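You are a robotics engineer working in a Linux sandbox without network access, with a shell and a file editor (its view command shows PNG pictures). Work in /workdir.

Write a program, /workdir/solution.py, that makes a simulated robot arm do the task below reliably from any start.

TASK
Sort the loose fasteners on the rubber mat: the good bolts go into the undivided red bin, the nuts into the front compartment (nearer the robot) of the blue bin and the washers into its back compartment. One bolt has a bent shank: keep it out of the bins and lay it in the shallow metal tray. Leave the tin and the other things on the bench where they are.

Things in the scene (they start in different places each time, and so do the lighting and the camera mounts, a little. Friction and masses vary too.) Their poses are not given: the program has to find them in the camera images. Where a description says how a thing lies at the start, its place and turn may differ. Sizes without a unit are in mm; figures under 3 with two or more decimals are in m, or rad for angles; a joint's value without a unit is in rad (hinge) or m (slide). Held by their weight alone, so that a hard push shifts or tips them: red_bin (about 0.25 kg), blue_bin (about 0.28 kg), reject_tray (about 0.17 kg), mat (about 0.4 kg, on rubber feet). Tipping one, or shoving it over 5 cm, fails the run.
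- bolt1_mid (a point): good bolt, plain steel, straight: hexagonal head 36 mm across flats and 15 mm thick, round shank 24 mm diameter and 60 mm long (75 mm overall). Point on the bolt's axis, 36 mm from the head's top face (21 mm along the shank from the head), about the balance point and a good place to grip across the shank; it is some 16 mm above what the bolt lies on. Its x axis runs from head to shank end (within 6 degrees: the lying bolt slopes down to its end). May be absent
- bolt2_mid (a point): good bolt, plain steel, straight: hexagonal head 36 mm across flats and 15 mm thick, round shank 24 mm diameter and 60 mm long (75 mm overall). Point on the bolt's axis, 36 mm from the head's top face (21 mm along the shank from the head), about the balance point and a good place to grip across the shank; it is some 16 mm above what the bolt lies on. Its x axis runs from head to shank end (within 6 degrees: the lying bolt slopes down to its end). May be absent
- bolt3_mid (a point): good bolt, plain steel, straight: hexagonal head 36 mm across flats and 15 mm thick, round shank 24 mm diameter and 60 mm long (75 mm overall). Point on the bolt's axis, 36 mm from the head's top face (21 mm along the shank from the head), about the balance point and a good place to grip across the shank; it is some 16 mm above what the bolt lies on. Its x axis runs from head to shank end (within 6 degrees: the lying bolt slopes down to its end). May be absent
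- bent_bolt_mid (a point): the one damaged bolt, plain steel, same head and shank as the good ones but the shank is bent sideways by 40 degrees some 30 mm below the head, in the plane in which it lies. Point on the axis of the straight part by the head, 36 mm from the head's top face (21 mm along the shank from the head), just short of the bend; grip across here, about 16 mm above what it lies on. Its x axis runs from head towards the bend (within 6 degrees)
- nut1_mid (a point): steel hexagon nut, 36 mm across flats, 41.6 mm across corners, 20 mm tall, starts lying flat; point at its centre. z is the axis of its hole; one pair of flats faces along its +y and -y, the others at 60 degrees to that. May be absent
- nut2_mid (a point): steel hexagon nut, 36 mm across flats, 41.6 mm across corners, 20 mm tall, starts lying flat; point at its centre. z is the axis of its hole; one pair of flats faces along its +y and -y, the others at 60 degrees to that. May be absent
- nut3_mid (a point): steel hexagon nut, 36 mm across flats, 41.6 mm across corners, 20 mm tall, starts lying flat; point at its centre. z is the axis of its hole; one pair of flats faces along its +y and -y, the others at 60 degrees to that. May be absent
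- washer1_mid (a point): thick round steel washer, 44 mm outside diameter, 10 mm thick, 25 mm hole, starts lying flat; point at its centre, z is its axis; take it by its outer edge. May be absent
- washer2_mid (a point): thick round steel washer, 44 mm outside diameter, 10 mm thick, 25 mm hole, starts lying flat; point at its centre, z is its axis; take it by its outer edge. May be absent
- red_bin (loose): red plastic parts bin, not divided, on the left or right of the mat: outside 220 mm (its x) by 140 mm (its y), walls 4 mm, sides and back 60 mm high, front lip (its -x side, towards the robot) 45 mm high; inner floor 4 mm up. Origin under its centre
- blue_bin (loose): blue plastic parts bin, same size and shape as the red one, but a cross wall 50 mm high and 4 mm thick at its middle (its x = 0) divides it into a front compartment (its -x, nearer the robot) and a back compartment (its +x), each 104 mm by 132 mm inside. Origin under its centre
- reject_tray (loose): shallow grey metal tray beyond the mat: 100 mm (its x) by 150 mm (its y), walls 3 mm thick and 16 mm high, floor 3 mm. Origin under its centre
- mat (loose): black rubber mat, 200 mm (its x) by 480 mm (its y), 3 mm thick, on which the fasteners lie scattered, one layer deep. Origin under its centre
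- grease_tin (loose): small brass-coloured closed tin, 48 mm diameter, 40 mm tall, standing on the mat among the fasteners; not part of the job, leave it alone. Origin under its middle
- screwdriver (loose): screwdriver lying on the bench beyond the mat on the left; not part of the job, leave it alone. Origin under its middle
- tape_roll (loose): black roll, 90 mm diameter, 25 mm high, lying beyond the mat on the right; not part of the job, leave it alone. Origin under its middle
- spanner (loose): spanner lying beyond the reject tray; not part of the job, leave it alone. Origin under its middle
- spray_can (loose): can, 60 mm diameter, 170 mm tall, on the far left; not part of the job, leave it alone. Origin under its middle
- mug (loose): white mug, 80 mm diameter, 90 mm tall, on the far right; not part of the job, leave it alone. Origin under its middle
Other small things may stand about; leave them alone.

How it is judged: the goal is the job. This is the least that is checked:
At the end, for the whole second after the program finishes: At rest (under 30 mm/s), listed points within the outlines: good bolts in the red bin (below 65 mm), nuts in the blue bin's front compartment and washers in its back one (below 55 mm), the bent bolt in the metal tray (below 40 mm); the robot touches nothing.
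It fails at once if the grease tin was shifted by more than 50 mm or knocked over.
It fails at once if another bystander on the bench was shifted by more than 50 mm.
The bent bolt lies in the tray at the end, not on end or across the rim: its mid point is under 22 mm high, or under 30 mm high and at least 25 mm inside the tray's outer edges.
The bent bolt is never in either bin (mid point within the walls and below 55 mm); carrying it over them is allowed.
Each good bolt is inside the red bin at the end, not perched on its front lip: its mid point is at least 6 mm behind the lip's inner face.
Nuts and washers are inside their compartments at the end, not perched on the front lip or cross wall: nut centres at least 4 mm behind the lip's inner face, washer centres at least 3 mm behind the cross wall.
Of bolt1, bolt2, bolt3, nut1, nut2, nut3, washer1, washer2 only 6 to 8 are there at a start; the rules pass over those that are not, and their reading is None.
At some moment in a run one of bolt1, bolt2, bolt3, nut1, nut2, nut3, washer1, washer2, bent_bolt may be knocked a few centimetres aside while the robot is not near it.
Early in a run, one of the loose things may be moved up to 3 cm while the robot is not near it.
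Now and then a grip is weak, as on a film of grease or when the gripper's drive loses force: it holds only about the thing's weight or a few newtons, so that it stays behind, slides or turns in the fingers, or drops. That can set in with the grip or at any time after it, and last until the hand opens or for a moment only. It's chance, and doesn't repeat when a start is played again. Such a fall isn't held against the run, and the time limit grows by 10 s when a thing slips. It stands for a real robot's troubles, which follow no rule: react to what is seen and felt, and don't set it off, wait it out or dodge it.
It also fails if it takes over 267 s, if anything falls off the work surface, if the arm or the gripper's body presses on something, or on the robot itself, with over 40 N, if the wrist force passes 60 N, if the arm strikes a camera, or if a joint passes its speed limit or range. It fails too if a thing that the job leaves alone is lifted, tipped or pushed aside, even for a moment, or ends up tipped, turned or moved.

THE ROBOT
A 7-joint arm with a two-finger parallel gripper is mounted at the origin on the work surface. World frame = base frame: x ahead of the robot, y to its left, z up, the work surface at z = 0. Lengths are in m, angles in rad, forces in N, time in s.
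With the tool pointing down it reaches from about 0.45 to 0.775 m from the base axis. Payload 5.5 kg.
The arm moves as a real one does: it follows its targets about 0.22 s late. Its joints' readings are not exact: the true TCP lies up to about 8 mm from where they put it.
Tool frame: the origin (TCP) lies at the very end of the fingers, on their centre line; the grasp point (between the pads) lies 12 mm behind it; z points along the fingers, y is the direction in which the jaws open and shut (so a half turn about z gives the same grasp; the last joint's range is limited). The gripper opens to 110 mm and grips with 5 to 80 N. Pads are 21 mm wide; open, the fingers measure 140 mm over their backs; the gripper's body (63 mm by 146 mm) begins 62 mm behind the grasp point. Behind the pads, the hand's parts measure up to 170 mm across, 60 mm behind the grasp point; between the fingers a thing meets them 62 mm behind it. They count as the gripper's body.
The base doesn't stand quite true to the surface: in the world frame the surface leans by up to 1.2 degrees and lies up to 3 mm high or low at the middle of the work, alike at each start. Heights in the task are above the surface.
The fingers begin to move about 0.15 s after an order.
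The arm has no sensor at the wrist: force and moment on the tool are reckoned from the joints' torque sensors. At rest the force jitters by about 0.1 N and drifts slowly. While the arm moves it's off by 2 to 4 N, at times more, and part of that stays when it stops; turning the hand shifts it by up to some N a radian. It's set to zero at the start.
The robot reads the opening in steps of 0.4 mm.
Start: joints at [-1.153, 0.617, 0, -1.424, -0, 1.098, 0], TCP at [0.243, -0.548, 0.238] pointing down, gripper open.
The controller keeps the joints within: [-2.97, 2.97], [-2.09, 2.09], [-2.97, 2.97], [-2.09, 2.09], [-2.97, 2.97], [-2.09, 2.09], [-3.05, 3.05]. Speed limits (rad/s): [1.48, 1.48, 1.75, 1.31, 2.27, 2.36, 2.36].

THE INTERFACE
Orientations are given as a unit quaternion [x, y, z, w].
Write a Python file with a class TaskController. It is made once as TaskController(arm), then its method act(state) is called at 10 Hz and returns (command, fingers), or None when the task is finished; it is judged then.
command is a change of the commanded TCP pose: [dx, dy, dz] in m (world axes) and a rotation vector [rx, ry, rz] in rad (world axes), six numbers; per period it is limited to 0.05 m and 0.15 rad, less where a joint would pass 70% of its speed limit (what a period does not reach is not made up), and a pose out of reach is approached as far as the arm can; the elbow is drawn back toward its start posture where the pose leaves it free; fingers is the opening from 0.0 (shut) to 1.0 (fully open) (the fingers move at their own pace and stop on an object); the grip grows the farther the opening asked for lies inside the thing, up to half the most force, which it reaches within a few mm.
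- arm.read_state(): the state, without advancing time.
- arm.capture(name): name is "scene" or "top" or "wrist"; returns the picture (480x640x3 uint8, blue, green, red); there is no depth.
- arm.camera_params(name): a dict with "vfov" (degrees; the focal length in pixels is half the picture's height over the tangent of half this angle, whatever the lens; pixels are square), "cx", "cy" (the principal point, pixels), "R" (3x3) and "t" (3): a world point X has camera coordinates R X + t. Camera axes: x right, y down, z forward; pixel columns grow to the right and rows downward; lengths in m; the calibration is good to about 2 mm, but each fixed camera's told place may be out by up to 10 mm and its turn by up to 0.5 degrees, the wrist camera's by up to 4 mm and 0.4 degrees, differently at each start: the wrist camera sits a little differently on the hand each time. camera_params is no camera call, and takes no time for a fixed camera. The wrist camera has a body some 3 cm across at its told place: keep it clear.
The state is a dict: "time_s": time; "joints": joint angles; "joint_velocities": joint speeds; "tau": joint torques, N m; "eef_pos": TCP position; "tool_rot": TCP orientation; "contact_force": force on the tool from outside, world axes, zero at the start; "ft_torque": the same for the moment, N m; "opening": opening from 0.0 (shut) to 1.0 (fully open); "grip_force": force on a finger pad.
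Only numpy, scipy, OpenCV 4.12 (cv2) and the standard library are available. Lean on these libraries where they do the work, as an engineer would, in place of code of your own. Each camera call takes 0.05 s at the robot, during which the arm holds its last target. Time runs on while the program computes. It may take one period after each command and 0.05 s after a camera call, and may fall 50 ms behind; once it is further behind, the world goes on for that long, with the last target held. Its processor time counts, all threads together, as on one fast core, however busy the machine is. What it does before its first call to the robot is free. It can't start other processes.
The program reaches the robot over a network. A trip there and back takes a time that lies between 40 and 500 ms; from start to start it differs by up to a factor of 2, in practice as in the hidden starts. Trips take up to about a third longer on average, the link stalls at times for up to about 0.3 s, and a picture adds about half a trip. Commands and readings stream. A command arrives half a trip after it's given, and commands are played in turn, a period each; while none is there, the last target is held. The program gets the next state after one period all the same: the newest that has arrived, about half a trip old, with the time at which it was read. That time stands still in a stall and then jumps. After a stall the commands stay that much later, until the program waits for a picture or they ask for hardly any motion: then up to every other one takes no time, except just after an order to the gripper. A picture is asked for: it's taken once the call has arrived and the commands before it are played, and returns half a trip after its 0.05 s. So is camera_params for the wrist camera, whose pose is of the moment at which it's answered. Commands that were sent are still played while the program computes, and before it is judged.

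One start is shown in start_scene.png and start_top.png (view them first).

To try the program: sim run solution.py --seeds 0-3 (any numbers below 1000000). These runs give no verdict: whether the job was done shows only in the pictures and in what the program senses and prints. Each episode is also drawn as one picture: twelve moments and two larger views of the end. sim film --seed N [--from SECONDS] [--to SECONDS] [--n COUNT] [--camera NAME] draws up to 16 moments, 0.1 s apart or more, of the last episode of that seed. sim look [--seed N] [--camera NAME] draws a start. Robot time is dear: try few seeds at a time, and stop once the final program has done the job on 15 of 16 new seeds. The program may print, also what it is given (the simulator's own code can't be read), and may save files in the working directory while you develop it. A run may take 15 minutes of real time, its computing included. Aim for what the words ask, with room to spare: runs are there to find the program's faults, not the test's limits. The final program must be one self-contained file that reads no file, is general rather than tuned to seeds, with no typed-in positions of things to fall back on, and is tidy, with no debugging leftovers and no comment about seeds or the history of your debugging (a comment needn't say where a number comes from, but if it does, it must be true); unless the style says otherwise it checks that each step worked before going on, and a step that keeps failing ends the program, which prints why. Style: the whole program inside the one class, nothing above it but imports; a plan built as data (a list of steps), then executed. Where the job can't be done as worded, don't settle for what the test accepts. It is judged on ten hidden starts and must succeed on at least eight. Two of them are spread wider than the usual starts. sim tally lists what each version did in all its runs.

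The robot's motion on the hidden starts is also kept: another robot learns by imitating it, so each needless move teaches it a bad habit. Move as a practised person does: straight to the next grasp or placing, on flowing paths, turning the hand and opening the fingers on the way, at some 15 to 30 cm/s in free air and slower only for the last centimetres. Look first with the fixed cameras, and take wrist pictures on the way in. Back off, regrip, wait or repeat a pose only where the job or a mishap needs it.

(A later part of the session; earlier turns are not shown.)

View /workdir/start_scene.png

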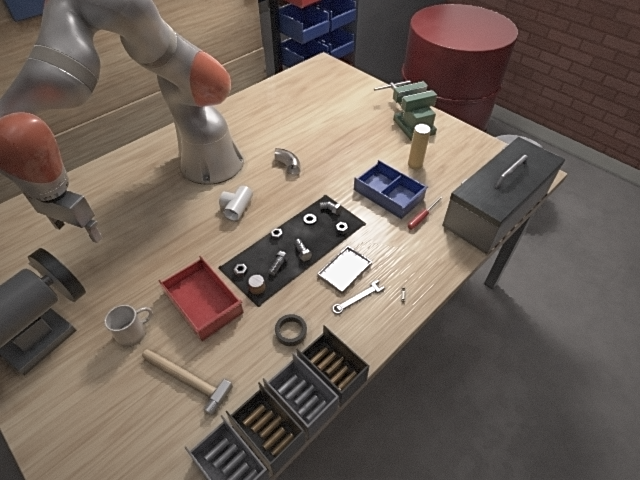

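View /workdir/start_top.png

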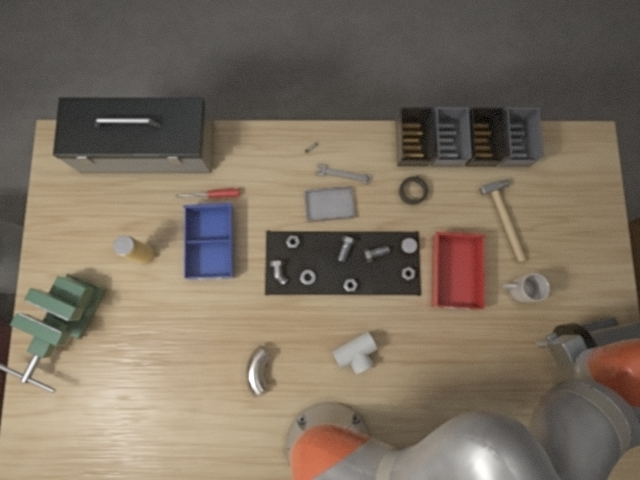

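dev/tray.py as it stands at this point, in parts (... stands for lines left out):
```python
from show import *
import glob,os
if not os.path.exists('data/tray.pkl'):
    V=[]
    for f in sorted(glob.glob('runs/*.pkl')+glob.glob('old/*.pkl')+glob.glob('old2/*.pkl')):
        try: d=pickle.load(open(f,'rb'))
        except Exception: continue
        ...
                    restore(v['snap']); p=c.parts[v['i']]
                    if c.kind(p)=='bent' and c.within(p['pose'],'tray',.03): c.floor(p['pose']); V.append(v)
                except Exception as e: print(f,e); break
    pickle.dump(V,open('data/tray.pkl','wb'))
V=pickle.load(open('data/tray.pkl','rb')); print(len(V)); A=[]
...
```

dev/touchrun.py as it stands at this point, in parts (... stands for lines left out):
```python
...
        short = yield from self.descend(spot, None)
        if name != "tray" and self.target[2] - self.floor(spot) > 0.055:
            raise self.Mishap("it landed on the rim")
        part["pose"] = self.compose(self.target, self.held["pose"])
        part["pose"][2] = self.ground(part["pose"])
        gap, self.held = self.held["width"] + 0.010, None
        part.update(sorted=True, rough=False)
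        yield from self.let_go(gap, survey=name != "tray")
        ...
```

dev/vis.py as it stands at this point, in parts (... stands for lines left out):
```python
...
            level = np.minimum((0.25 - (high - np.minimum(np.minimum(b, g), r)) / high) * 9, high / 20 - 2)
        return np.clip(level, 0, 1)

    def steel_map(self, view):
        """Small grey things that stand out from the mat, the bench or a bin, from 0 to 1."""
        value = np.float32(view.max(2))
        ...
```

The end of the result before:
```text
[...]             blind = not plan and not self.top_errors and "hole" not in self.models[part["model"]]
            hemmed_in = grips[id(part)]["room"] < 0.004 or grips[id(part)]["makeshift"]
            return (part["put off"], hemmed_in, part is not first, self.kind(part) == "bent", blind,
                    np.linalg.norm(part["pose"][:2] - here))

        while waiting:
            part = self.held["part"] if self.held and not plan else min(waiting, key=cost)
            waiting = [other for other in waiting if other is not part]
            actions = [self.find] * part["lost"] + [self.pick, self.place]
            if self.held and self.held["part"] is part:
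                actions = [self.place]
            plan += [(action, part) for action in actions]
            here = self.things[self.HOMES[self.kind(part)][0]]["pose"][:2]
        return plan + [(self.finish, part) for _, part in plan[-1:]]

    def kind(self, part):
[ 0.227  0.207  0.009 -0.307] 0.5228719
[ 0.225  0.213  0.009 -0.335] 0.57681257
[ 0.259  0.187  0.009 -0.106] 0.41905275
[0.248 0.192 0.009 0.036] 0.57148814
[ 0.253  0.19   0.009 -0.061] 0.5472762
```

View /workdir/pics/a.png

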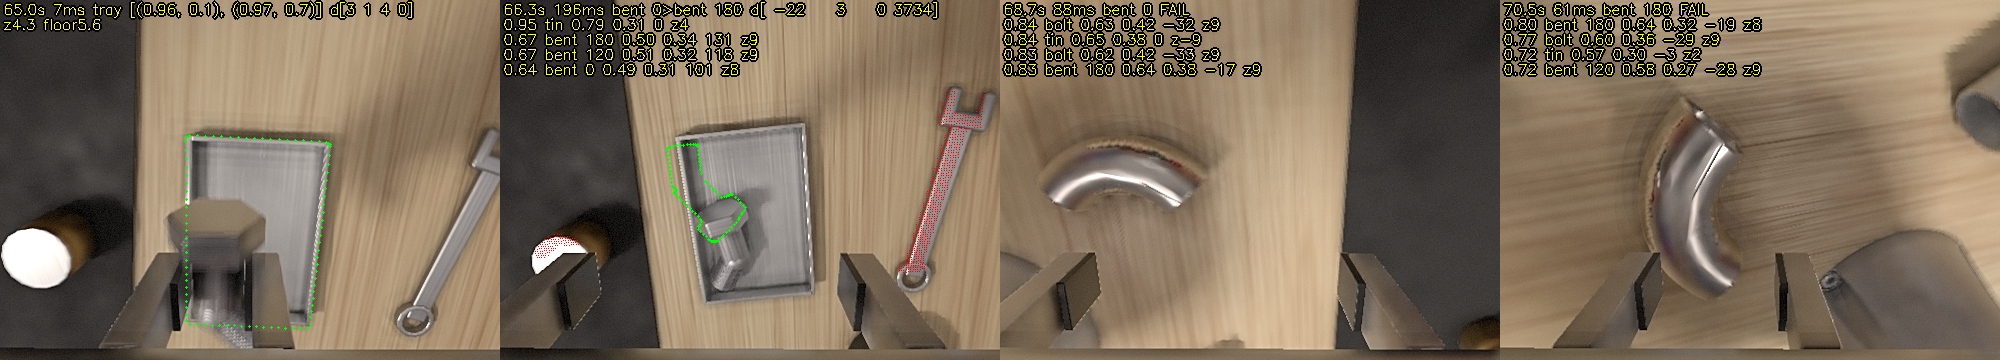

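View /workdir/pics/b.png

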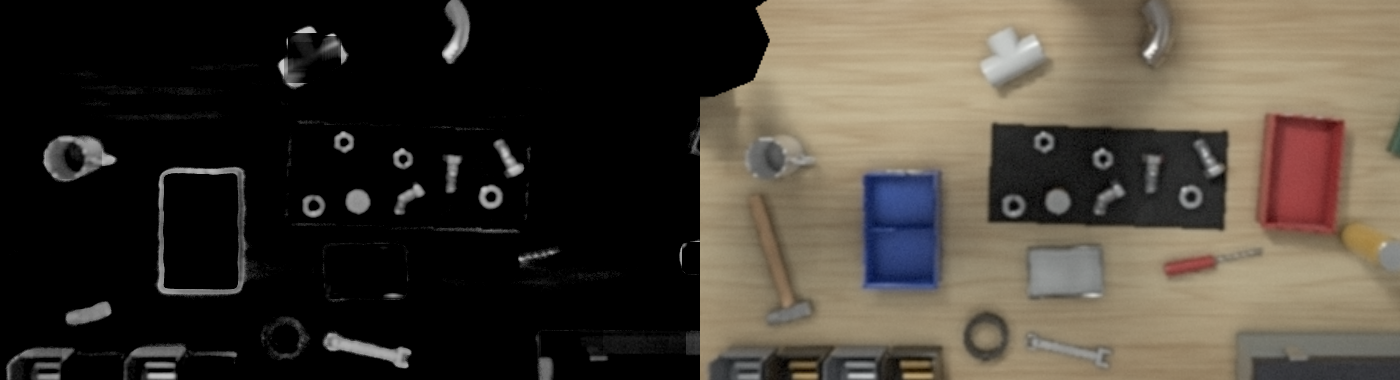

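```bash
cd /workdir && export OPENBLAS_NUM_THREADS=1; cat > /tmp/e.py <<'E'
import sys,re; sys.path.insert(0,'dev')
from ed import Ed
e=Ed()
e.fn('run','''
    def run(self):
        self.target = self.rest = self.hand_pose()
        self.attitude = Rotation.from_quat(self.state["tool_rot"])
        try:
            self.survey()
            yield from self.execute(self.make_plan())
            print(f"Done: {len(self.parts)} parts sorted.")
        except self.Mishap as mishap:
            print(f"Stopped: {mishap}.")
        if self.parts:
            yield from self.rise()

    def execute(self, plan):
        """Carries out the steps, planning afresh when one fails or the scene has changed."""
        while plan:
            action, part = plan.pop(0)
            try:
                if not part["sorted"]:
                    yield from action(part)
            except self.Mishap as mishap:
                print(f"{self.state['time_s']:.1f} s, {action.__name__} {self.kind(part)}: {mishap}.")
                part["failures"] += 1
                if part["failures"] >= self.TRIES:
                    raise self.Mishap(f"the steps for this {self.kind(part)} failed {self.TRIES} times") from mishap
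                plan = self.make_plan(first=part)
            if self.plan_outdated:
                plan = self.make_plan()
''')
e.rep('''        return plan + [(self.finish, part) for _, part in plan[-1:]]''','        return plan')
e.rep('''    def finish(self, _):
        yield from self.rise()

''','')
e.s=e.s.replace('''"""
        if part["sorted"]:
            return
''','''"""
''')
e.rep('''        tins = [sight''','''        if self.kind(part) == "bent" and self.within(part["pose"], "tray") and part["merit"] < 0.8:
            # Too faint to trust its exact pose: it lies in the tray unless steel juts out over the rim.
            beside = self.within(points, "tray", 0.025) & ~self.within(points, "tray", 0.008)
            part["sorted"] = len(self.patches(points, beside & (steel > 0.4))) == 0
        tins = [sight''')
e.save()
E
python3 /tmp/e.py; python3 dev/show.py runs/r_52952.pkl 66 67; python3 - <<'E'
import sys; sys.path.insert(0,'dev')
from show import *
d=pickle.load(open('runs/r_52952.pkl','rb'))
for v in d['views']+pickle.load(open('data/tray.pkl','rb')):
    if v['what']=='locate':
        restore(v['snap']); p=c.parts[v['i']]
        if c.kind(p)=='bent' and c.within(p['pose'],'tray',.03): t=replay(v)[1]; print(t[0],t[1])
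E
awk 'length>120{print NR": "length}' solution.py | wc -l; wc -l solution.py;  awk 'length>120{print NR": "$0}' solution.py
```

```text
66.3s 180ms bent 0>bent 180 d[ -22    3    0 3734] HOME 0.95 tin 0.79 0.31 0 z4
55.9s 160ms bent 0>bent 0 d[  2  -1   0 -91] HOME 1.01 bent 0 0.77 0.48 -68 z7
54.2s 112ms bent 0>bent 0 d[  5 -23   0  53]  0.89 bent 0 0.78 0.23 -71 z8
51.0s 111ms bent 0>bent 0 d[ -1   2   0 -41] HOME 0.94 bent 0 0.71 0.45 86 z6
68.3s 139ms bent 60>bent 60 d[  5  12   0 108] HOME 0.81 tin 0.64 0.34 4 z5
51.0s 118ms bent 0>bent 0 d[ 2 -7  0 85] HOME 1.02 bent 0 0.87 0.30 -28 z9
55.5s 118ms bent 0>bent 0 d[ -1  -1   0 -71] HOME 0.98 bent 0 0.72 0.52 106 z5
50.7s 106ms bent 0>bent 0 d[  3  -2   0 -84] HOME 0.98 bent 0 0.79 0.38 -59 z8
51.5s 86ms bent 0>bent 60 d[   31    28     0 -2453] HOME 0.88 bent 60 0.74 0.28 -45 z8
52.3s 144ms bent 0>bent 60 d[   33    30     0 -2360] HOME 0.96 bent 60 0.78 0.36 -39 z7
59.3s 150ms bent 0>bent 60 d[   34    32     0 -2354] HOME 0.98 bent 60 0.75 0.46 -39 z7
66.2s 141ms bent 0>bent 60 d[   33    32    -1 -2356] HOME 0.98 bent 60 0.77 0.42 -39 z7
73.2s 150ms bent 0>bent 60 d[   33    32     0 -2347] HOME 0.96 bent 60 0.76 0.41 -39 z7
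54.7s 77ms bent 0>bent 60 d[  0  -2  -1 -30] HOME 0.75 tin 0.67 0.18 0 z7
76.2s 103ms bent 0>bent 60 d[ -1   3   1 108] HOME 0.86 bent 60 0.66 0.41 138 z6
52.7s 107ms bent 0>bent 0 d[  2  -2   0 -65] HOME 1.00 bent 0 0.81 0.38 -58 z8
59.0s 86ms bent 0>bent 0 d[   2    4    0 -257] HOME 0.85 bent 0 0.72 0.27 97 z6
86.6s 228ms bent 0>bent 120 d[ 20  65   0 927]  1.35 tin 0.86 0.98 -2 z11
87.8s 140ms bent 0>bent 120 d[-18   5   0 543]  0.86 bent 120 0.60 0.52 176 z8
90.5s 113ms bent 0>bent 0 d[  -21     4     0 -1264]  0.81 bent 0 0.61 0.39 104 z8
91.5s 210ms bent 0>bent 120 d[ -18   10    0 -306]  1.10 tin 0.65 0.90 0 z10
92.5s 113ms bent 120>bent 120 d[ 4 -3  0 10]  0.95 bent 120 0.71 0.49 158 z9
92.9s 107ms bent 120>bent 120 d[ 3 -2  0 25]  0.91 bent 120 0.70 0.43 159 z9
93.3s 101ms bent 120>bent 120 d[ 6 -3  0 35]  0.90 bent 120 0.65 0.49 158 z9
67.1s 117ms bent 0>bent 0 d[   0    0    0 -120] HOME 1.02 bent 0 0.78 0.47 -53 z7
54.5s 147ms bent 0>bent 0 d[ -21  -46    0 -150]  1.14 tin 0.65 0.99 0 z12
55.7s 83ms bent 180>bent 180 d[-16  -2   0 399]  0.89 bent 180 0.71 0.35 -63 z7
44
1191 solution.py
206:         part.update(pose=self.compose(self.target, self.held["pose"]), sorted=True, rough=False, fallen="on edge" in part["model"])
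346:         free = np.append(0, np.cumsum(np.linalg.norm(np.diff(points, axis=0), axis=1) * (points[1:, 2] >= skyline - 1e-6) + 1e-9))
350:         limits = np.interp(free[-1] - free, (0.02, 0.12), (self.SINK, self.SPEED)) if onward else np.full(len(path), self.SPEED)
378:                 yield from self.command(np.array([*pose[:2], self.state["eef_pos"][2] + (0.01 if wary else 0.002), pose[3]]))
508:         distance = np.minimum(cv2.distanceTransform(free, cv2.DIST_L2, 5), 50) - 2 * cv2.distanceTransform(1 - free, cv2.DIST_L2, 5)
533:         obstacles = [polygon for thing in self.parts if thing is not part and not thing["lost"] for polygon in self.footprints(thing)]
539:             poses = np.array([self.compose(self.compose(part["pose"], (along, 0, model["tips"], angle)), (shift, 0, 0, 0))
550:                 options.append(dict(cost=total[best], pose=poses[best], room=room[best], width=width, gap=width + play, way=way,
637:         elbow = self.UPPER_ARM * np.array([np.sin(shoulder) * np.cos(base), np.sin(shoulder) * np.sin(base), np.cos(shoulder)])
685:             elif rivals[0]["score"] > 0.75 and rivals[0]["model"] != "tin" and self.within(rivals[0]["pose"], "mat", -0.01):
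701:         steel *= ~self.covered([thing for thing in self.parts + [self.things["tin"]] if thing is not part], corner, shape)
703:         _, _, stats, centres = cv2.connectedComponentsWithStats(cv2.morphologyEx(blobs, cv2.MORPH_CLOSE, np.ones((7, 7))))
704:         spots = [corner[:2] + centre[::-1] * self.CELL for centre, size in zip(centres, stats[:, cv2.CC_STAT_AREA]) if 50 < size < 900]
705:         spots = [spot for spot in spots if 0.36 < np.linalg.norm(spot) < 0.84 and np.linalg.norm(spot - tried[0]) < 0.3 and all(np.linalg.norm(spot - old) > 0.04 for old in tried)]
717:         return cv2.dilate(mask, cv2.getStructuringElement(cv2.MORPH_ELLIPSE, (2 * round(margin / self.CELL) + 1,) * 2)) > 0
724:         edges = self.outline(view["camera"], self.models[name], start, 0.006) if name == "tray" else self.models[name]["rim"]
782:         for rivals in self.match_parts(steel, corner, np.linalg.norm(points - guess[:2], axis=2) < span - 0.03, thread, part):
791:             if "sigma" in self.models[sight["model"]] and sight["support"] > 0.8 and sight["in view"] > 0.95 and not part["fallen"]:
792:                 self.note_height(sight["pose"], sight["pose"][2] - self.ground(sight["pose"]), self.models[sight["model"]]["sigma"])
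802:             fitting = self.kind(sight) == self.kind(part) or (away < 0.02 and not part["fallen"] and sight["model"] != "tin")
819:         return self.patches(points, (steel > 0.6) & ~self.within(points, "tray", 0.01) & ~self.covered([part] + tins, corner, shape))
828:         there_at_first = self.top_view(self.first_picture, np.append(pose[:2] - 0.1, 0.018), (101, 101))[0][45:56, 45:56]
842:         light, dark = (cv2.morphologyEx(value, operation, np.ones((7, 7))) for operation in (cv2.MORPH_CLOSE, cv2.MORPH_OPEN))
844:         streaks = cv2.morphologyEx(cv2.morphologyEx(np.maximum(streaks, thread), cv2.MORPH_CLOSE, np.ones((3, 3))), cv2.MORPH_OPEN, kernel)
845:         streaks *= np.where(self.within(points, "tray", -0.011), 1, 0.4) * (cv2.erode(value, kernel) > 0)      # its walls streak too
893:         return cv2.warpPerspective(picture, camera @ plane, (int(shape[1]), int(shape[0])), flags=cv2.INTER_LINEAR | cv2.WARP_INVERSE_MAP)
946:         return np.float32(grey * (1 - np.exp(-np.maximum(value - 1.15 * np.maximum(ground, mat), 0) / (0.6 * mat + 10 + softness * bright))))
957:         view = self.likeness(self.rectify(picture, self.top_camera(), corner, np.divide(extent, cell) + 2 * half + 1, cell), name)
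968:             matches.append((score, np.array([corner[0] + (row + half) * cell, corner[1] + (col + half) * cell, 0, yaw])))
984:             return patches @ templates[use].T / np.sqrt(patches ** 2 @ support - (patches @ support) ** 2 / support.sum(0) + 3)
987:         use = np.flatnonzero([self.models[name]["kind"] == upset or not self.models[name].get("tumbled") for name in names])
1043:             profile = np.mean([cv2.remap(shade, grid + k * sideways, None, cv2.INTER_LINEAR, borderMode=cv2.BORDER_REPLICATE)
1050:             shift = offsets[peak + 1] + np.clip(0.25 * (right - left) / np.maximum(2 * top - left - right, 1e-6), -0.5, 0.5)
1053:             jacobian = np.column_stack([((self.project(camera, self.placed(middles, pose + 1e-4 * axis)) - at) * normal).sum(1) / 1e-4
1074:         pile: how much higher it is let go over others of its kind; tumbled: a way of lying that only comes from a fall or a knock."""
1085:         flat = np.array([(-0.032, -0.0095, 0.037), (-0.032, 0.0095, 0.037), (-0.019, 0.0095, 0.036), (-0.019, -0.0095, 0.036)])
1086:         bolt = dict(flat=self.pieces([flat[:2], flat[2:]], 0.002, 0.0016), turn=360, tips=0.0075, settle=0.006, merit=0.72)
1090:                         tips=0.0115, settle=0.004, merit=0.9, sigma=0.0025, grips=[(0, 0, 0, 60, 0.036, 0), (0, 0.006, 0, 60, 0.036, 0.01)]),
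1099:             models[f"bent {roll}"] = dict(bolt, kind="bent", solids=[head, rod(-0.018, 0.015, 0.012), rod(0, 0.030, 0.012, **tip)],
1100:                                           thread=rod(0.006, 0.030, 0.008, **tip), grips=[across, by_head, (0.005, 0, 0, 180, 0.025, 0.008)], tumbled=roll > 0)
1101:         for kind, thickness, radius, count, height in (("nut", 0.020, 0.0205, 6, 0.018), ("washer", 0.010, 0.022, 24, 0.022)):
1116:                 models[name]["rim"] = self.pieces([np.column_stack([corners[k:k + 2], np.full(2, height if k else 0.045)])
1127:         """Top views of the parts every 10 degrees: names, yaws, shapes, threads and the area that each is matched on."""
1149:                 rows.append((name, yaw, normalised(body - hole + shine, support), normalised(thread, support), np.float32(support.ravel())))
```

```bash
cd /workdir && export OPENBLAS_NUM_THREADS=1; cp solution.py dev/before_tidy.py; cat > /tmp/e.py <<'E'
import sys,re; sys.path.insert(0,'dev')
from ed import Ed
e=Ed()
e.rep('''        if "flat" in model:
''','''        if "flat" in model and not self.within(pose, "tray", 0.02):
''')
e.rep("# The top flat of a bolt's head is its brightest patch, and fixes where it lies along its axis.","# Except against the tray, the head's top flat is a bolt's brightest patch, and fixes it lengthwise.")
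e.rep('''        part.update(pose=self.compose(self.target, self.held["pose"]), sorted=True, rough=False, fallen="on edge" in part["model"])
''','''        part["pose"] = self.compose(self.target, self.held["pose"])
        part.update(sorted=True, rough=False, fallen="on edge" in part["model"])
''')
e.rep('''        free = np.append(0, np.cumsum(np.linalg.norm(np.diff(points, axis=0), axis=1) * (points[1:, 2] >= skyline - 1e-6) + 1e-9))
''','''        # The hand turns only along the stretch that is clear of everything.
        free = np.append(0, np.cumsum(np.diff(self.lengths(points)) * (points[1:, 2] >= skyline - 1e-6) + 1e-9))
''')
e.rep('''        limits = np.interp(free[-1] - free, (0.02, 0.12), (self.SINK, self.SPEED)) if onward else np.full(len(path), self.SPEED)
''','''        limits = np.interp(free[-1] - free, (0.02, 0.12), (self.SINK if onward else self.SPEED, self.SPEED))
''')
e.rep('''        """Arcs up and over to `height` above the goal, turning the hand and setting the fingers on the way."""''','''        """Arcs up and over to `height` above the goal, turning the hand and setting the fingers on the way.

        If a descent follows `onward`, it arrives still sinking."""''')
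e.rep('''                yield from self.command(np.array([*pose[:2], self.state["eef_pos"][2] + (0.01 if wary else 0.002), pose[3]]))
''','''                relieved = self.state["eef_pos"][2] + (0.01 if wary else 0.002)
                yield from self.command(np.array([*pose[:2], relieved, pose[3]]))
''')
e.rep('''        distance = np.minimum(cv2.distanceTransform(free, cv2.DIST_L2, 5), 50) - 2 * cv2.distanceTransform(1 - free, cv2.DIST_L2, 5)
''','''        outside, inside = (cv2.distanceTransform(mask, cv2.DIST_L2, 5) for mask in (free, 1 - free))
        distance = np.minimum(outside, 50) - 2 * inside
''')
e.fn('choose_grip','''
    def choose_grip(self, part, clutter=()):
        """The grip on a part that leaves the fingers room and turns the hand least."""
        model = self.models[part["model"]]
        others = [other for other in self.parts if other is not part and not other["lost"]]
        others += [self.things[name] for name in ("red", "blue", "tray")]
        obstacles = [polygon for other in others for polygon in self.footprints(other)]
        obstacles.append(self.circle(0.029, 16) + self.things["tin"]["pose"][:2])
        options = []
        for way in model["grips"]:
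            along, aside, turn, every, width, penalty = way
            poses = [self.compose(part["pose"], (along, 0, model["tips"], angle))
                     for angle in np.radians(np.arange(turn - 540, 540, every))]
            poses = np.array([self.compose(pose, (shift, 0, 0, 0)) for pose in poses for shift in {aside, -aside}
                              if abs(pose[3] - self.target[3]) < np.pi + 0.2])
            twist = poses[:, 3] - np.arctan2(poses[:, 1], poses[:, 0])
            dip = np.abs(self.lean(poses)) * (self.PAD / 2 + np.abs(np.sin(twist)) * (width / 2 + 0.025))
            poses[:, 2] += dip
            cost = self.awkwardness(poses) + penalty + 2 * dip + 0.012 * part["bad grips"].count(way)
            for play, risk in ((max(0.020, 0.052 - width), 0.0), (0.018, 0.002), (0.010, 0.005)):
                room = self.room(poses, self.finger_points(width + play), obstacles, clutter)
                total = cost + risk - np.minimum(room, 0.010) - 2 * np.minimum(room, 0.003)
                best = total.argmin()
                options.append(dict(cost=total[best], pose=poses[best], room=room[best], width=width,
                                    gap=width + play, way=way, makeshift=penalty > 0.01))
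        return min(options, key=lambda option: option["cost"])
''')
e.rep('''        elbow = self.UPPER_ARM * np.array([np.sin(shoulder) * np.cos(base), np.sin(shoulder) * np.sin(base), np.cos(shoulder)])
''','''        elbow = Rotation.from_euler("yz", [shoulder, base]).apply((0, 0, self.UPPER_ARM))
''')
e.rep('''            elif rivals[0]["score"] > 0.75 and rivals[0]["model"] != "tin" and self.within(rivals[0]["pose"], "mat", -0.01):
                self.add_part(rivals[0])
                self.plan_outdated = True
''','''            elif rivals[0]["score"] > 0.75 and rivals[0]["model"] != "tin":
                if self.within(rivals[0]["pose"], "mat", -0.01):
                    self.add_part(rivals[0])
                    self.plan_outdated = True
''')
e.fn('new_steel','''
    def new_steel(self, part, tried):
        """Moves a stray part to the nearest unexplained steel in a new top picture; returns that pose, or None."""
        corner, shape = np.array([0.15, -0.7, 0.018]), (380, 700)
        steel, area, points = self.top_view(self.top_picture(), corner, shape)
        before = cv2.dilate(self.top_view(self.first_picture, corner, shape)[0], np.ones((5, 5)))
        steel = np.where(self.within(points, "mat", 0.01), steel, steel - before)
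        known = [thing for thing in self.parts + [self.things["tin"]] if thing is not part]
        blobs = self.opened(np.uint8((steel > 0.25) & area & ~self.covered(known, corner, shape)), 3)
        _, _, stats, centres = cv2.connectedComponentsWithStats(self.closed(blobs, 7))
        sizes, spots = stats[:, cv2.CC_STAT_AREA], corner[:2] + centres[:, ::-1] * self.CELL
        radii, away = np.linalg.norm(spots, axis=1), np.linalg.norm(spots[:, None] - tried, axis=2)
        likely = (50 < sizes) & (sizes < 900) & (0.36 < radii) & (radii < 0.84)
        likely &= (away[:, 0] < 0.3) & (away.min(1) > 0.04)
        if not likely.any():
            return None
        spot = spots[likely][away[likely, 0].argmin()]
        part["pose"] = np.array([*spot, self.ground(spot), part["pose"][3]])
        return part["pose"].copy()
''')
e.rep('''        return cv2.dilate(mask, cv2.getStructuringElement(cv2.MORPH_ELLIPSE, (2 * round(margin / self.CELL) + 1,) * 2)) > 0
''','''        size = 2 * round(margin / self.CELL) + 1
        return cv2.dilate(mask, cv2.getStructuringElement(cv2.MORPH_ELLIPSE, (size, size))) > 0
''')
e.rep('''        edges = self.outline(view["camera"], self.models[name], start, 0.006) if name == "tray" else self.models[name]["rim"]
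''','''        edges = self.models[name].get("rim") or self.outline(view["camera"], self.models[name], start, 0.006)
''')
e.fn('patches','''
    def patches(self, points, mask):
        """The points of a mask, without its specks and thin lines."""
        return points[self.opened(np.uint8(mask), 3) > 0]
''')
e.fn('locate','''
    def locate(self, view, part, radius):
        """Sets the part's exact model and pose from a wrist view; returns the points of other steel around it."""
        guess = part["pose"].copy()
        for name in ("red", "blue", "tray"):
            if self.within(guess, name, 0.05):
                self.fit_box(view, name)
        span = max(radius, 0.07) + 0.05
        corner, shape = np.append(guess[:2] - span, self.ground(guess) + 0.018), (int(2 * span / self.CELL),) * 2
        points = self.cell_positions(corner, shape)
        shade, steel, thread = self.wrist_maps(view, corner, points)
        area = np.linalg.norm(points - guess[:2], axis=2) < span - 0.03
        sights = []
        for rivals in self.match_parts(steel, corner, area, thread, part):
            near = np.linalg.norm(rivals[0]["pose"][:2] - guess[:2]) < radius + 0.01
            if near or "sigma" in self.models[rivals[0]["model"]]:
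                fits = [self.fit_part(shade, view, rival, corner[2]) for rival in rivals[:5 if near else 1]
                        if rival["score"] > rivals[0]["score"] - 0.15]
                # A part counts as another kind than before only on clearly better evidence.
                sights.append(max(fits, key=lambda fit: fit["merit"] + 0.12 * (self.kind(fit) == self.kind(part))))
        sights = [sight for sight in sights if self.credible(sight)]
        self.set_heights(sights, view["camera"], trusted=not part["fallen"])
        self.identify(part, sights, guess, radius)
        if self.kind(part) == "bent" and self.within(part["pose"], "tray") and part["merit"] < 0.8:
            # Too faint to trust its exact pose: it lies in the tray unless steel juts out over the rim.
            beside = self.within(points, "tray", 0.025) & ~self.within(points, "tray", 0.008)
            part["sorted"] = len(self.patches(points, beside & (steel > 0.4))) == 0
        tins = [sight for sight in sights if sight["model"] == "tin" and self.within(sight["pose"], "mat", 0.03)]
        if tins:
            self.things["tin"] = dict(tins[0], rough=False)
        explained = self.within(points, "tray", 0.01) | self.covered([part] + tins, corner, shape)
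        return self.patches(points, (steel > 0.6) & ~explained)

    def set_heights(self, sights, camera, trusted):
        """Learns the bench's height from `trusted` sights, and sets all on the ground that aren't clearly above it."""
        for sight in sights:
            sigma = self.models[sight["model"]].get("sigma")
            if trusted and sigma and sight["support"] > 0.8 and sight["in view"] > 0.95:
                self.note_height(sight["pose"], sight["pose"][2] - self.ground(sight["pose"]), sigma)
        for sight in sights:
            if sight["pose"][2] < self.ground(sight["pose"]) + 0.007 or sight["in view"] < 0.8:
                self.slide(sight["pose"], sight["face"], self.ground(sight["pose"]), camera)

    def identify(self, part, sights, guess, radius):
        """Takes the best sight within `radius` of the guess, unless it is another part's, to be this part."""
        def worth(sight):
            away = np.linalg.norm(sight["pose"][:2] - guess[:2])
            taken = any(np.linalg.norm(sight["pose"][:2] - other["pose"][:2]) < min(away, 0.015)
                        for other in self.parts if other is not part and not other["lost"])
            misread = away < 0.02 and not part["fallen"] and sight["model"] != "tin"
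            fitting = self.kind(sight) == self.kind(part) or misread
            return (sight["merit"] - 2 * away) * (fitting and away < radius and not taken)

        best = max(sights, key=worth, default=None)
        if best is None or worth(best) <= 0:
            part["lost"] = True
            raise self.Mishap("the wrist camera does not show it")
        self.note_top_error(part, best["pose"])
        part.update(model=best["model"], pose=best["pose"], merit=best["merit"], rough=False, lost=False)
        part["sorted"] = self.in_space(np.vstack(self.footprints(part)), self.kind(part), 0.005).all()
''')
e.rep('''        there_at_first = self.top_view(self.first_picture, np.append(pose[:2] - 0.1, 0.018), (101, 101))[0][45:56, 45:56]
        return sight["merit"] > max(needed, 0.9) and there_at_first.mean() < 0.1''','''        at_first, _, _ = self.top_view(self.first_picture, np.append(pose[:2] - 50 * self.CELL, 0.018), (101, 101))
        return sight["merit"] > max(needed, 0.9) and at_first[45:56, 45:56].mean() < 0.1''')
e.fn('wrist_maps','''
    def wrist_maps(self, view, corner, points):
        """A wrist view's brightness with the threads filled in, and its maps of steel and of threads."""
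        shape, shown = points.shape[:2], 1 - view["hidden"]
        green = cv2.GaussianBlur(np.float32(view["picture"][..., 1]), (0, 0), 0.5)
        crests, roots = self.closed(green, 5), self.opened(green, 5)
        ripple = cv2.medianBlur(cv2.convertScaleAbs((crests - roots) / (crests + 120), alpha=1600), 9)
        thread = np.float32(self.rectify(ripple * shown, view["camera"], corner, shape, self.CELL)) / 255
        picture = cv2.GaussianBlur(self.closed(view["picture"], 3), (0, 0), 0.8)
        flat = self.rectify(picture * shown[..., None], view["camera"], corner, shape, self.CELL)
        # Against the grey tray a part shows by its streaks of light and dark, which its shadow lacks.
        # The tray's walls have them too, and count for less.
        value = np.float32(flat.max(2))
        streaks = np.clip(5 * (1 - self.opened(value, 7) / (self.closed(value, 7) + 1)) - 0.3, 0, 1)
        streaks = self.opened(self.closed(np.maximum(streaks, thread), 3), 5)
        streaks *= np.where(self.within(points, "tray", -0.011), 1, 0.4) * (cv2.erode(value, np.ones((5, 5))) > 0)
        steel = np.where(self.within(points, "tray", 0.006), streaks, self.steel_map(flat))
        blue, green, red = cv2.split(picture)
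        return np.float32(cv2.min(cv2.min(blue, green), red)) / 255, steel, thread
''')
e.rep('''        return cv2.warpPerspective(picture, camera @ plane, (int(shape[1]), int(shape[0])), flags=cv2.INTER_LINEAR | cv2.WARP_INVERSE_MAP)
''','''        return cv2.warpPerspective(picture, camera @ plane, (int(shape[1]), int(shape[0])),
                                   flags=cv2.INTER_LINEAR | cv2.WARP_INVERSE_MAP)

    @staticmethod
    def opened(image, size):
        return cv2.morphologyEx(image, cv2.MORPH_OPEN, np.ones((size, size)))

    @staticmethod
    def closed(image, size):
        return cv2.morphologyEx(image, cv2.MORPH_CLOSE, np.ones((size, size)))
''')
e.rep('''    @staticmethod
    def steel_map(view''','''    def steel_map(self, view''')
e.rep('''        ground = cv2.morphologyEx(cv2.medianBlur(np.where(grey > 0.1, value, 0), 5), cv2.MORPH_OPEN, np.ones((25, 25)))
        return np.float32(grey * (1 - np.exp(-np.maximum(value - 1.15 * np.maximum(ground, mat), 0) / (0.6 * mat + 10 + softness * bright))))
''','''        ground = self.opened(cv2.medianBlur(np.where(grey > 0.1, value, 0), 5), 25)
        excess = np.maximum(value - 1.15 * np.maximum(ground, mat), 0)
        return np.float32(grey * (1 - np.exp(-excess / (0.6 * mat + 10 + softness * bright))))
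''')
e.rep('''        view = self.likeness(self.rectify(picture, self.top_camera(), corner, np.divide(extent, cell) + 2 * half + 1, cell), name)
''','''        shape = np.divide(extent, cell) + 2 * half + 1
        view = self.likeness(self.rectify(picture, self.top_camera(), corner, shape, cell), name)
''')
e.rep('''            matches.append((score, np.array([corner[0] + (row + half) * cell, corner[1] + (col + half) * cell, 0, yaw])))
''','''            matches.append((score, np.append(corner[:2] + np.add((row, col), half) * cell, (0, yaw))))
''')
e.rep('''            return patches @ templates[use].T / np.sqrt(patches ** 2 @ support - (patches @ support) ** 2 / support.sum(0) + 3)
''','''            variation = patches ** 2 @ support - (patches @ support) ** 2 / support.sum(0)
            return patches @ templates[use].T / np.sqrt(variation + 3)
''')
e.rep('''        use = np.flatnonzero([self.models[name]["kind"] == upset or not self.models[name].get("tumbled") for name in names])
''','''        use = np.flatnonzero([model["kind"] == upset or not model.get("tumbled")
                              for model in map(self.models.get, names)])
''')
e.rep('''            edgewise = np.char.endswith(names[use], "on edge")
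''','''            edgewise = np.char.endswith(names[use], "on edge")      # like a piece of shank, but for the thread
''')
e.rep('''            profile = np.mean([cv2.remap(shade, grid + k * sideways, None, cv2.INTER_LINEAR, borderMode=cv2.BORDER_REPLICATE)
                               for k in (-1, 0, 1)], axis=0)
''','''            profile = np.mean([cv2.remap(shade, grid + k * sideways, None, cv2.INTER_LINEAR,
                                         borderMode=cv2.BORDER_REPLICATE) for k in (-1, 0, 1)], axis=0)
''')
e.rep('''            shift = offsets[peak + 1] + np.clip(0.25 * (right - left) / np.maximum(2 * top - left - right, 1e-6), -0.5, 0.5)
''','''            between = 0.25 * (right - left) / np.maximum(2 * top - left - right, 1e-6)
            shift = offsets[peak + 1] + np.clip(between, -0.5, 0.5)
''')
e.rep('''            jacobian = np.column_stack([((self.project(camera, self.placed(middles, pose + 1e-4 * axis)) - at) * normal).sum(1) / 1e-4
                                        for axis in np.eye(4)])
''','''            nudged = (self.project(camera, self.placed(middles, pose + 1e-4 * axis)) for axis in np.eye(4))
            jacobian = np.column_stack([((pixels - at) * normal).sum(1) / 1e-4 for pixels in nudged])
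''')
e.fn('make_models','''
    def make_models(self):
        """Each thing as convex solids (for nuts, washers and the tin: the top face), and how it is handled.

        grips    ways to take it: (offset along its x, offset along the pads, first yaw and yaw step
                 in degrees, width, penalty)
        tips     the fingertips' height when gripping
        settle   how near that height they must be before they close
        merit    the least with which a sight of it is believed
        sigma    how well its apparent size tells its height
        turn     the span of yaws, in degrees, in which it looks different
        thread   the core of the threaded part
        flat     the two ends of the head's top flat
        tumbled  a way of lying that only comes from a fall or a knock"""
        def disc(radius, count, z):
            return np.column_stack([self.circle(radius, count), np.full(count, z)])

        def rod(begin, end, radius, count=16, origin=0.0, turn=Rotation.identity(), height=0.0162, slope=0.1):
            points = np.vstack([np.column_stack([np.full(count, x), self.circle(radius, count)]) for x in (begin, end)])
            points = turn.apply(points) + (origin, 0, height)
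            points[:, 2] -= slope * points[:, 0]
            return points

        head = rod(-0.033, -0.018, 0.0205, 6)
        flat = [self.cuboid([-0.032], (-0.0095, 0.0095), [0.037]), self.cuboid([-0.019], (0.0095, -0.0095), [0.036])]
        bolt = dict(flat=self.pieces(flat, 0.002, 0.0016), turn=360, tips=0.0075, settle=0.006, merit=0.72)
        across, by_head = (0, 0, 0, 180, 0.024, 0), (-0.029, 0, 0, 180, 0.041, 0.02)
        end_to_end = [(0.0045, 0, 90, 180, 0.075, 0.015), (0.0045, 0.007, 90, 180, 0.075, 0.02)]
        models = {
            "nut": dict(kind="nut", solids=[disc(0.01995, 6, 0.019)], hole=disc(0.0115, 6, 0.019), turn=60,
                        tips=0.0115, settle=0.004, merit=0.9, sigma=0.0025,
                        grips=[(0, 0, 0, 60, 0.036, 0), (0, 0.006, 0, 60, 0.036, 0.01)]),
            "washer": dict(kind="washer", solids=[disc(0.02185, 24, 0.010)], hole=disc(0.0124, 24, 0.010), turn=10,
                           tips=0.0046, settle=0.002, merit=0.9, sigma=0.0013, grips=[(0, 0, 0, 5, 0.044, 0)]),
            "tin": dict(kind="tin", solids=[disc(0.02225, 24, 0.040)], turn=10, merit=0.95, sigma=0.0015),
            "bolt": dict(bolt, kind="bolt", solids=[head, rod(-0.018, 0.042, 0.012)], thread=rod(0.0, 0.042, 0.008),
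                         grips=[across, by_head, (0.015, 0, 0, 180, 0.024, 0.008), *end_to_end])}
        for roll in (0, 60, 120, 180):      # the bent bolt can lie on any flat of its head that keeps its tip up
            tip = dict(origin=0.012, turn=Rotation.from_euler("zx", [40, roll], degrees=True))
            models[f"bent {roll}"] = dict(
                bolt, kind="bent", solids=[head, rod(-0.018, 0.015, 0.012), rod(0, 0.030, 0.012, **tip)],
                thread=rod(0.006, 0.030, 0.008, **tip), grips=[across, by_head, (0.005, 0, 0, 180, 0.025, 0.008)],
                tumbled=roll > 0)
        for kind, radius, count, height in (("nut", 0.0205, 6, 0.018), ("washer", 0.022, 24, 0.022)):
            half = self.THICKNESS[kind] / 2
            models[f"{kind} on edge"] = dict(
                kind=kind, solids=[rod(-half, half, radius, count, height=height, slope=0)], turn=180,
                tips=0.010, settle=0.006, merit=0.85, grips=[(0, 0, 90, 180, 2 * half, 0)], tumbled=True)
        for name, (diameter, height, _) in self.TALL.items():
            models[name] = dict(solids=[disc(diameter / 2, 16, height)])
        for name, (length, width, height, _) in self.BOXES.items():
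            x, y, wall = length / 2, width / 2, 0.004
            models[name] = dict(solids=[self.cuboid((-x, x), (-y, y), (0, height))])
            if name != "mat":
                models[name]["walls"] = [self.cuboid(xs, ys, [height]) for side in (1, -1) for xs, ys in (
                    ((side * x, side * (x - wall)), (-y, y)), ((-x, x), (side * y, side * (y - wall))))]
            if name in ("red", "blue"):
                # Outer edges of the rim, whose back overhangs; the walls below it mirror the bench.
                corners = np.array([(-x, -y), (-x, y), (x + 0.006, y), (x + 0.006, -y), (-x, -y)])
                sides = [np.column_stack([corners[k:k + 2], np.full(2, height if k else 0.045)]) for k in range(4)]
                models[name]["rim"] = self.pieces(sides, 0.012, 0.006)
        models["blue"]["walls"].append(self.cuboid((-0.002, 0.002), (-0.07, 0.07), [0.05]))
        return models
''')
e.rep("names, yaws, shapes, threads and the area that each is matched on.","names, yaws, shapes, threads and the areas matched on.")
e.rep('''                rows.append((name, yaw, normalised(body - hole + shine, support), normalised(thread, support), np.float32(support.ravel())))
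''','''                rows.append((name, yaw, normalised(body - hole + shine, support), normalised(thread, support),
                             np.float32(support.ravel())))
''')
e.fn('add_part','''
    def add_part(self, seen):
        """Lists a part. It is rough while only the top camera has seen it, and its merit is that of its
        last wrist sight; it is lost while its place is unknown, and fallen if it may lie any way up."""
        self.parts.append({**seen, "merit": 0, "sorted": False, "lost": False, "fallen": False,
                           "failures": 0, "put off": 0, "bad grips": []})
''')
e.rep('''    THICKNESS = {"nut": 0.020, "washer": 0.010}
''','''    THICKNESS = {"nut": 0.020, "washer": 0.010}
''')
e.rep('''(0.047, 0.072))}

    THICKNESS''','''(0.047, 0.072))}
    THICKNESS''')
e.rep('''    PERIOD, STROKE, FINGER, PAD = 0.1, 0.110, 0.015, 0.021
    SHOULDER, UPPER_ARM, FOREARM, HAND = 0.360, 0.420, 0.400, 0.284
''','''    PERIOD = 0.1
    STROKE, FINGER, PAD = 0.110, 0.015, 0.021                       # opening; a finger's thickness and width
    SHOULDER, UPPER_ARM, FOREARM, HAND = 0.360, 0.420, 0.400, 0.284
''')
e.rep('''0.28, 0.14, 0.05, 0.008
''','''0.28, 0.14, 0.05, 0.008              # free air; going down; arriving; groping
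''')
e.rep('''    TRIES = 6
''','''    TRIES = 6                                                       # failures of one part that end the program
''')
e.rep('''            closed = np.vstack([ring, ring[:1]])
''','''            loop = np.vstack([ring, ring[:1]])
''')
e.rep('self.along(closed, np.arange(0, self.lengths(closed)[-1], 0.011))','self.along(loop, np.arange(0, self.lengths(loop)[-1], 0.011))')
e.save()
E
python3 /tmp/e.py; awk 'length>120{print NR": "$0}' solution.py; python3 -m pyflakes solution.py 2>&1 | head; python3 dev/surv.py 1 6; python3 dev/tray.py; python3 dev/grips.py 'runs/*.pkl'; sed -n 55,270p solution.py
```

```text
1 [0.84, 0.6, 0.8, 0.71, 0.82, 0.63] 7 [1, 3, 2, 1] min 0.85 {'bolt': 0.07, 'nut': 0.09, 'washer': 0.27, 'bent': 0.04, 'tin': 0.25} r 0.67 0.66
2 [0.84, 0.61, 0.82, 0.76, 0.71, 0.62] 8 [2, 3, 2, 1] min 0.80 {'bolt': 0.07, 'nut': 0.04, 'washer': 0.28, 'bent': 0.05, 'tin': 0.26} r 0.71 0.7
3 [0.84, 0.68, 0.87, 0.73, 0.91, 0.48] 9 [3, 3, 2, 1] min 0.80 {'bolt': 0.04, 'nut': 0.12, 'washer': 0.25, 'bent': 0.09, 'tin': 0.26} r 0.73 0.67
4 [0.87, 0.8, 0.9, 0.78, 0.86, 0.69] 7 [3, 1, 2, 1] min 0.84 {'bolt': 0.05, 'nut': 0.1, 'washer': 0.22, 'bent': 0.08, 'tin': 0.25} r 0.66 0.66
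5 [0.88, 0.77, 0.78, 0.86, 0.14, 0.66] 7 [2, 2, 2, 1] min 0.84 {'bolt': 0.04, 'nut': 0.11, 'washer': 0.23, 'bent': 0.05, 'tin': 0.26} r 0.7 0.7
6 [0.78, 0.72, 0.84, 0.76, 0.81, 0.63] 7 [3, 3, 0, 1] min 0.82 {'bolt': 0.04, 'nut': 0.08, 'washer': 0, 'bent': 0.09, 'tin': 0.24} r 0.67 0.76
26
runs/r_27743.pkl 3 nut w36 r31 m1.31 5ms | 10 bolt w24 r21 m1.07 11ms | 15 bolt w24 r22 m1.18 11ms | 17 bolt w24 r23 m1.17 11ms | 23 bolt w24 r39 m1.13 11ms | 29 nut w36 r18 m1.35 5ms | 37 bolt w24 r5 m1.07 11ms | 44 bolt w24 r23 m1.19 11ms | 51 nut w36 r48 m1.26 4ms | 58 washer w44 r11 m1.39 5ms | 65 washer w44 r25 m1.35 4ms | 72 bent 0 w24 r71 m1.07 6ms | 77 bent 120 w24 r4 m0.92 6ms
runs/r_36208.pkl 3 nut w36 r23 m1.34 4ms | 9 bolt w24 r52 m1.15 10ms | 11 bolt w24 r52 m1.24 11ms | 19 bolt w24 r45 m1.18 11ms | 22 bolt w24 r44 m1.13 10ms | 29 washer w44 r14 m1.36 4ms | 36 bolt w24 r33 m1.20 10ms | 45 washer w44 r44 m1.37 4ms | 53 FAIL | 55 bent 60 w24 r26 m1.13 6ms | 61 bent 180 w24 r50 m0.97 6ms | 70 bent 120 w41 r6 m0.73 6ms
runs/r_36216.pkl 36 bolt w24 r51 m1.22 10ms | 44 bolt w75 r19 m1.19 11ms
runs/r_52952.pkl 3 nut w36 r51 m1.37 4ms | 9 washer w44 r41 m1.40 4ms | 15 washer w44 r18 m1.36 4ms | 21 nut w36 r32 m1.39 4ms | 27 nut w36 r31 m1.26 5ms | 34 bolt w24 r26 m1.21 10ms | 37 bolt w24 r26 m1.15 11ms | 43 bolt w24 r27 m1.30 10ms | 50 washer w44 r84 m1.40 4ms | 62 bent 0 w24 r52 m0.94 6ms | 70 FAIL | 75 FAIL | 78 FAIL | 82 FAIL | 84 FAIL
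        self.recent = deque(np.zeros((6, 4)), 6)                    # the latest changes of the target
        self.gap = self.STROKE                                      # the commanded opening
        self.top = self.first_picture = self.wrist = None
        self.top_shift, self.top_errors = np.zeros(2), []
        # The bench's height and two slopes, as the normal equations of a least-squares fit.
        self.floor_information, self.floor_evidence = np.diag(np.array([0.008, 0.015, 0.015]) ** -2), np.zeros(3)
        self.things, self.parts, self.held = {}, [], None
        self.plan_outdated = False
        self.job = self.run()

    def act(self, state):
        self.state = state
        return next(self.job, None)

    # ---------------------------------------------------------------- the plan

    def run(self):
        self.target = self.rest = self.hand_pose()
        self.attitude = Rotation.from_quat(self.state["tool_rot"])
        try:
            self.survey()
            yield from self.execute(self.make_plan())
            print(f"Done: {len(self.parts)} parts sorted.")
        except self.Mishap as mishap:
            print(f"Stopped: {mishap}.")
        if self.parts:
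            yield from self.rise()

    def execute(self, plan):
        """Carries out the steps, planning afresh when one fails or the scene has changed."""
        while plan:
            action, part = plan.pop(0)
            try:
                if not part["sorted"]:
                    yield from action(part)
            except self.Mishap as mishap:
                print(f"{self.state['time_s']:.1f} s, {action.__name__} {self.kind(part)}: {mishap}.")
                part["failures"] += 1
                if part["failures"] >= self.TRIES:
                    raise self.Mishap(f"the steps for this {self.kind(part)} failed {self.TRIES} times") from mishap
                plan = self.make_plan(first=part)
            if self.plan_outdated:
                plan = self.make_plan()

    def make_plan(self, first=None):
        """Steps for the unsorted parts: the nearest next, hemmed-in ones later, the bent bolt last."""
        waiting, plan, here = self.unsorted(), [], self.target[:2]
        grips = {id(part): self.choose_grip(part) for part in waiting}
        self.plan_outdated = False

        def cost(part):
            # Nuts and washers show the bench's height, so the work starts with one of them.
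            blind = not plan and not self.top_errors and "hole" not in self.models[part["model"]]
            hemmed_in = grips[id(part)]["room"] < 0.004 or grips[id(part)]["makeshift"]
            return (part["put off"], hemmed_in, part is not first, self.kind(part) == "bent", blind,
                    np.linalg.norm(part["pose"][:2] - here))

        while waiting:
            part = self.held["part"] if self.held and not plan else min(waiting, key=cost)
            waiting = [other for other in waiting if other is not part]
            actions = [self.find] * part["lost"] + [self.pick, self.place]
            if self.held and self.held["part"] is part:
                actions = [self.place]
            plan += [(action, part) for action in actions]
            here = self.things[self.HOMES[self.kind(part)][0]]["pose"][:2]
        return plan

    def kind(self, part):
        return self.models[part["model"]]["kind"]

    def unsorted(self):
        return [part for part in self.parts if not part["sorted"]]

    # --------------------------------------------------------------- the steps

    def survey(self):
        """Lists everything from the top camera, and calibrates the wrist camera on the fingers."""
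        params = self.arm.camera_params("top")
        self.top = self.lens(params) @ np.column_stack([params["R"], params["t"]])
        picture = self.first_picture = self.top_picture()
        self.calibrate_wrist()
        for name in self.BOXES:
            corner, extent = (0.3, -0.65), (0.65, 1.3)
            if name == "tray":
                corner, extent = self.things["mat"]["pose"][:2] + (0.1, -0.35), (0.25, 0.7)
            score, pose = self.match_shape(picture, name, corner, extent)
            if score < 0.25:
                raise self.Mishap(f"the top camera does not show '{name}'")
            self.things[name] = dict(model=name, pose=pose, rough=True)
        for name, (_, _, side) in self.TALL.items():
            beside = max((self.things[bin_]["pose"] for bin_ in ("red", "blue")), key=lambda pose: side * pose[1])
            score, pose = self.match_shape(picture, name, beside[:2] + (-0.2, 0.15 * side - 0.12), (0.4, 0.24))
            if score > 0.2:
                self.things[name] = dict(model=name, pose=pose, rough=True)
        found = self.scan_mat(picture, 0.0)
        if len(found) < 3:
            raise self.Mishap("the top camera shows no fasteners on the mat")
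        # There is one tin and one bent bolt: each is the thing that looks most like it and least like a good part.
        good = ("bolt", "nut", "washer")
        for kind in ("tin", "bent"):
            found.sort(key=lambda rivals: self.reading(rivals, kind)["score"] - self.reading(rivals, *good)["score"])
            seen = self.reading(found.pop(), kind)
            if kind == "tin":
                self.things["tin"] = seen
            else:
                self.add_part(seen)
        for rivals in found:
            self.add_part(self.reading(rivals, *good))

    def pick(self, part):
        """Goes in to the part, fixes its pose from a wrist picture and grips it."""
        grip = self.choose_grip(part)
        yield from self.travel(grip["pose"], self.HOVER, grip["gap"])
        view = yield from self.look()
        clutter = self.locate(view, part, 0.06)
        if part["sorted"]:
            return
        grip = self.choose_grip(part, clutter)
        if grip["room"] < (-0.005 if part["put off"] else -0.001):
            part["put off"] += 1
            raise self.Mishap("there is no room for the fingers")
        self.gap = grip["gap"]
        wary = grip["room"] < 0.002 or (part["fallen"] and part["merit"] < 1)
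        if (yield from self.descend(grip["pose"], self.models[part["model"]]["settle"], wary)) > 0.007:
            part["bad grips"].append(grip["way"])
            raise self.Mishap("the fingers landed on something")
        yield from self.close_fingers()
        width = self.opening()
        if abs(width - grip["width"]) > 0.006:
            part["bad grips"].append(grip["way"])
            yield from self.let_go(max(grip["gap"], width + self.RELEASE))
            raise self.Mishap(f"the fingers closed to {width * 1000:.0f} mm")
        self.held = dict(part=part, width=width, pose=self.relative(part["pose"], self.target), last=self.target,
                         shaky=grip["makeshift"])

    def place(self, part):
        """Carries the part to a free spot of its container, lowers it and lets go."""
        name = self.HOMES[self.kind(part)][0]
        box = self.things[name]
        spot, _ = self.choose_spot(part)
        offset = self.relative(spot, box["pose"])
        yield from self.travel(spot, self.HOVER + 0.005, 0.0)
        view = yield from self.look()
        if not self.fit_box(view, name):
            self.refind_box(name)
            raise self.Mishap("its container is not where it was")
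        clutter, unsettled = self.surprises(view, part)
        spot, room = self.choose_spot(part, None if len(clutter) else self.compose(box["pose"], offset), clutter)
        short = yield from self.descend(spot, 0.006, wary=unsettled or room < 0.003 or self.held["shaky"])
        if name != "tray" and short > 0.004 and self.target[2] - self.floor(spot) > 0.050:
            raise self.Mishap("it landed on the rim")
        part["pose"] = self.compose(self.target, self.held["pose"])
        part.update(sorted=True, rough=False, fallen="on edge" in part["model"])
        part["pose"][2] = self.ground(part["pose"])
        gap, self.held = self.held["width"] + self.RELEASE, None
        yield from self.let_go(gap, survey=name != "tray")
        if name == "tray" or short > 0.004:
            yield from self.inspect(part, landed_early=short > 0.004)

    def inspect(self, part, landed_early):
        """Checks on the way up that the part lies well within its container."""
        yield from self.travel(self.target, self.HOVER + 0.03, 0.07, onward=False)
        view = yield from self.look()
        part.update(sorted=False, fallen=landed_early, merit=0.1)
        try:
            self.locate(view, part, 0.06)
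        except self.Mishap:
            if landed_early:
                raise
        if not landed_early and part["merit"] < 0.9:
            # Steel on steel can be too faint to see, but the part was felt all the way down.
            part.update(sorted=True, lost=False)
        if not part["sorted"]:
            part["fallen"] = True
            raise self.Mishap("it does not lie properly in its container")

    def find(self, part):
        """Looks for a stray part: where it was last, then wherever the top camera shows new steel."""
        if not part["lost"]:
            return
        spot, tried = part["pose"].copy(), []
        while len(tried) < 4:
            tried.append(spot[:2])
            yield from self.travel(np.append(spot[:3], self.target[3]), self.LOOKOUT, self.STROKE)
            view = yield from self.look()
            try:
                self.locate(view, part, 0.15)
                return
            except self.Mishap:
                spot = self.new_steel(part, tried)
            if spot is None:
                yield from self.travel(self.rest, self.rest[2], self.gap, onward=False)
                spot = self.new_steel(part, tried)
            if spot is None:
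                break
        if part["merit"] or self.kind(part) == "bent":
            part["put off"] += 1
            raise self.Mishap("it is nowhere to be seen")
        self.parts = [other for other in self.parts if other is not part]
        raise self.Mishap("the top camera had mistaken something else for it")

    # ------------------------------------------------------------------ motion

    def hand_pose(self):
        x_axis = Rotation.from_quat(self.state["tool_rot"]).apply([-1, 0, 0])
        x, y, z = self.state["eef_pos"]
        bearing = np.arctan2(y, x)
        return np.array([x, y, z, bearing + self.wrap(np.arctan2(x_axis[1], x_axis[0]) - bearing)])

    def opening(self):
        return self.state["opening"] * self.STROKE

    def lean(self, poses):
        """How far the hand leans, wrist outward, to get at places just beyond its upright reach."""
        radius = np.hypot(poses[..., 0], poses[..., 1])
        return (np.clip(radius, 0.425, 0.795) - radius) / self.HAND
```

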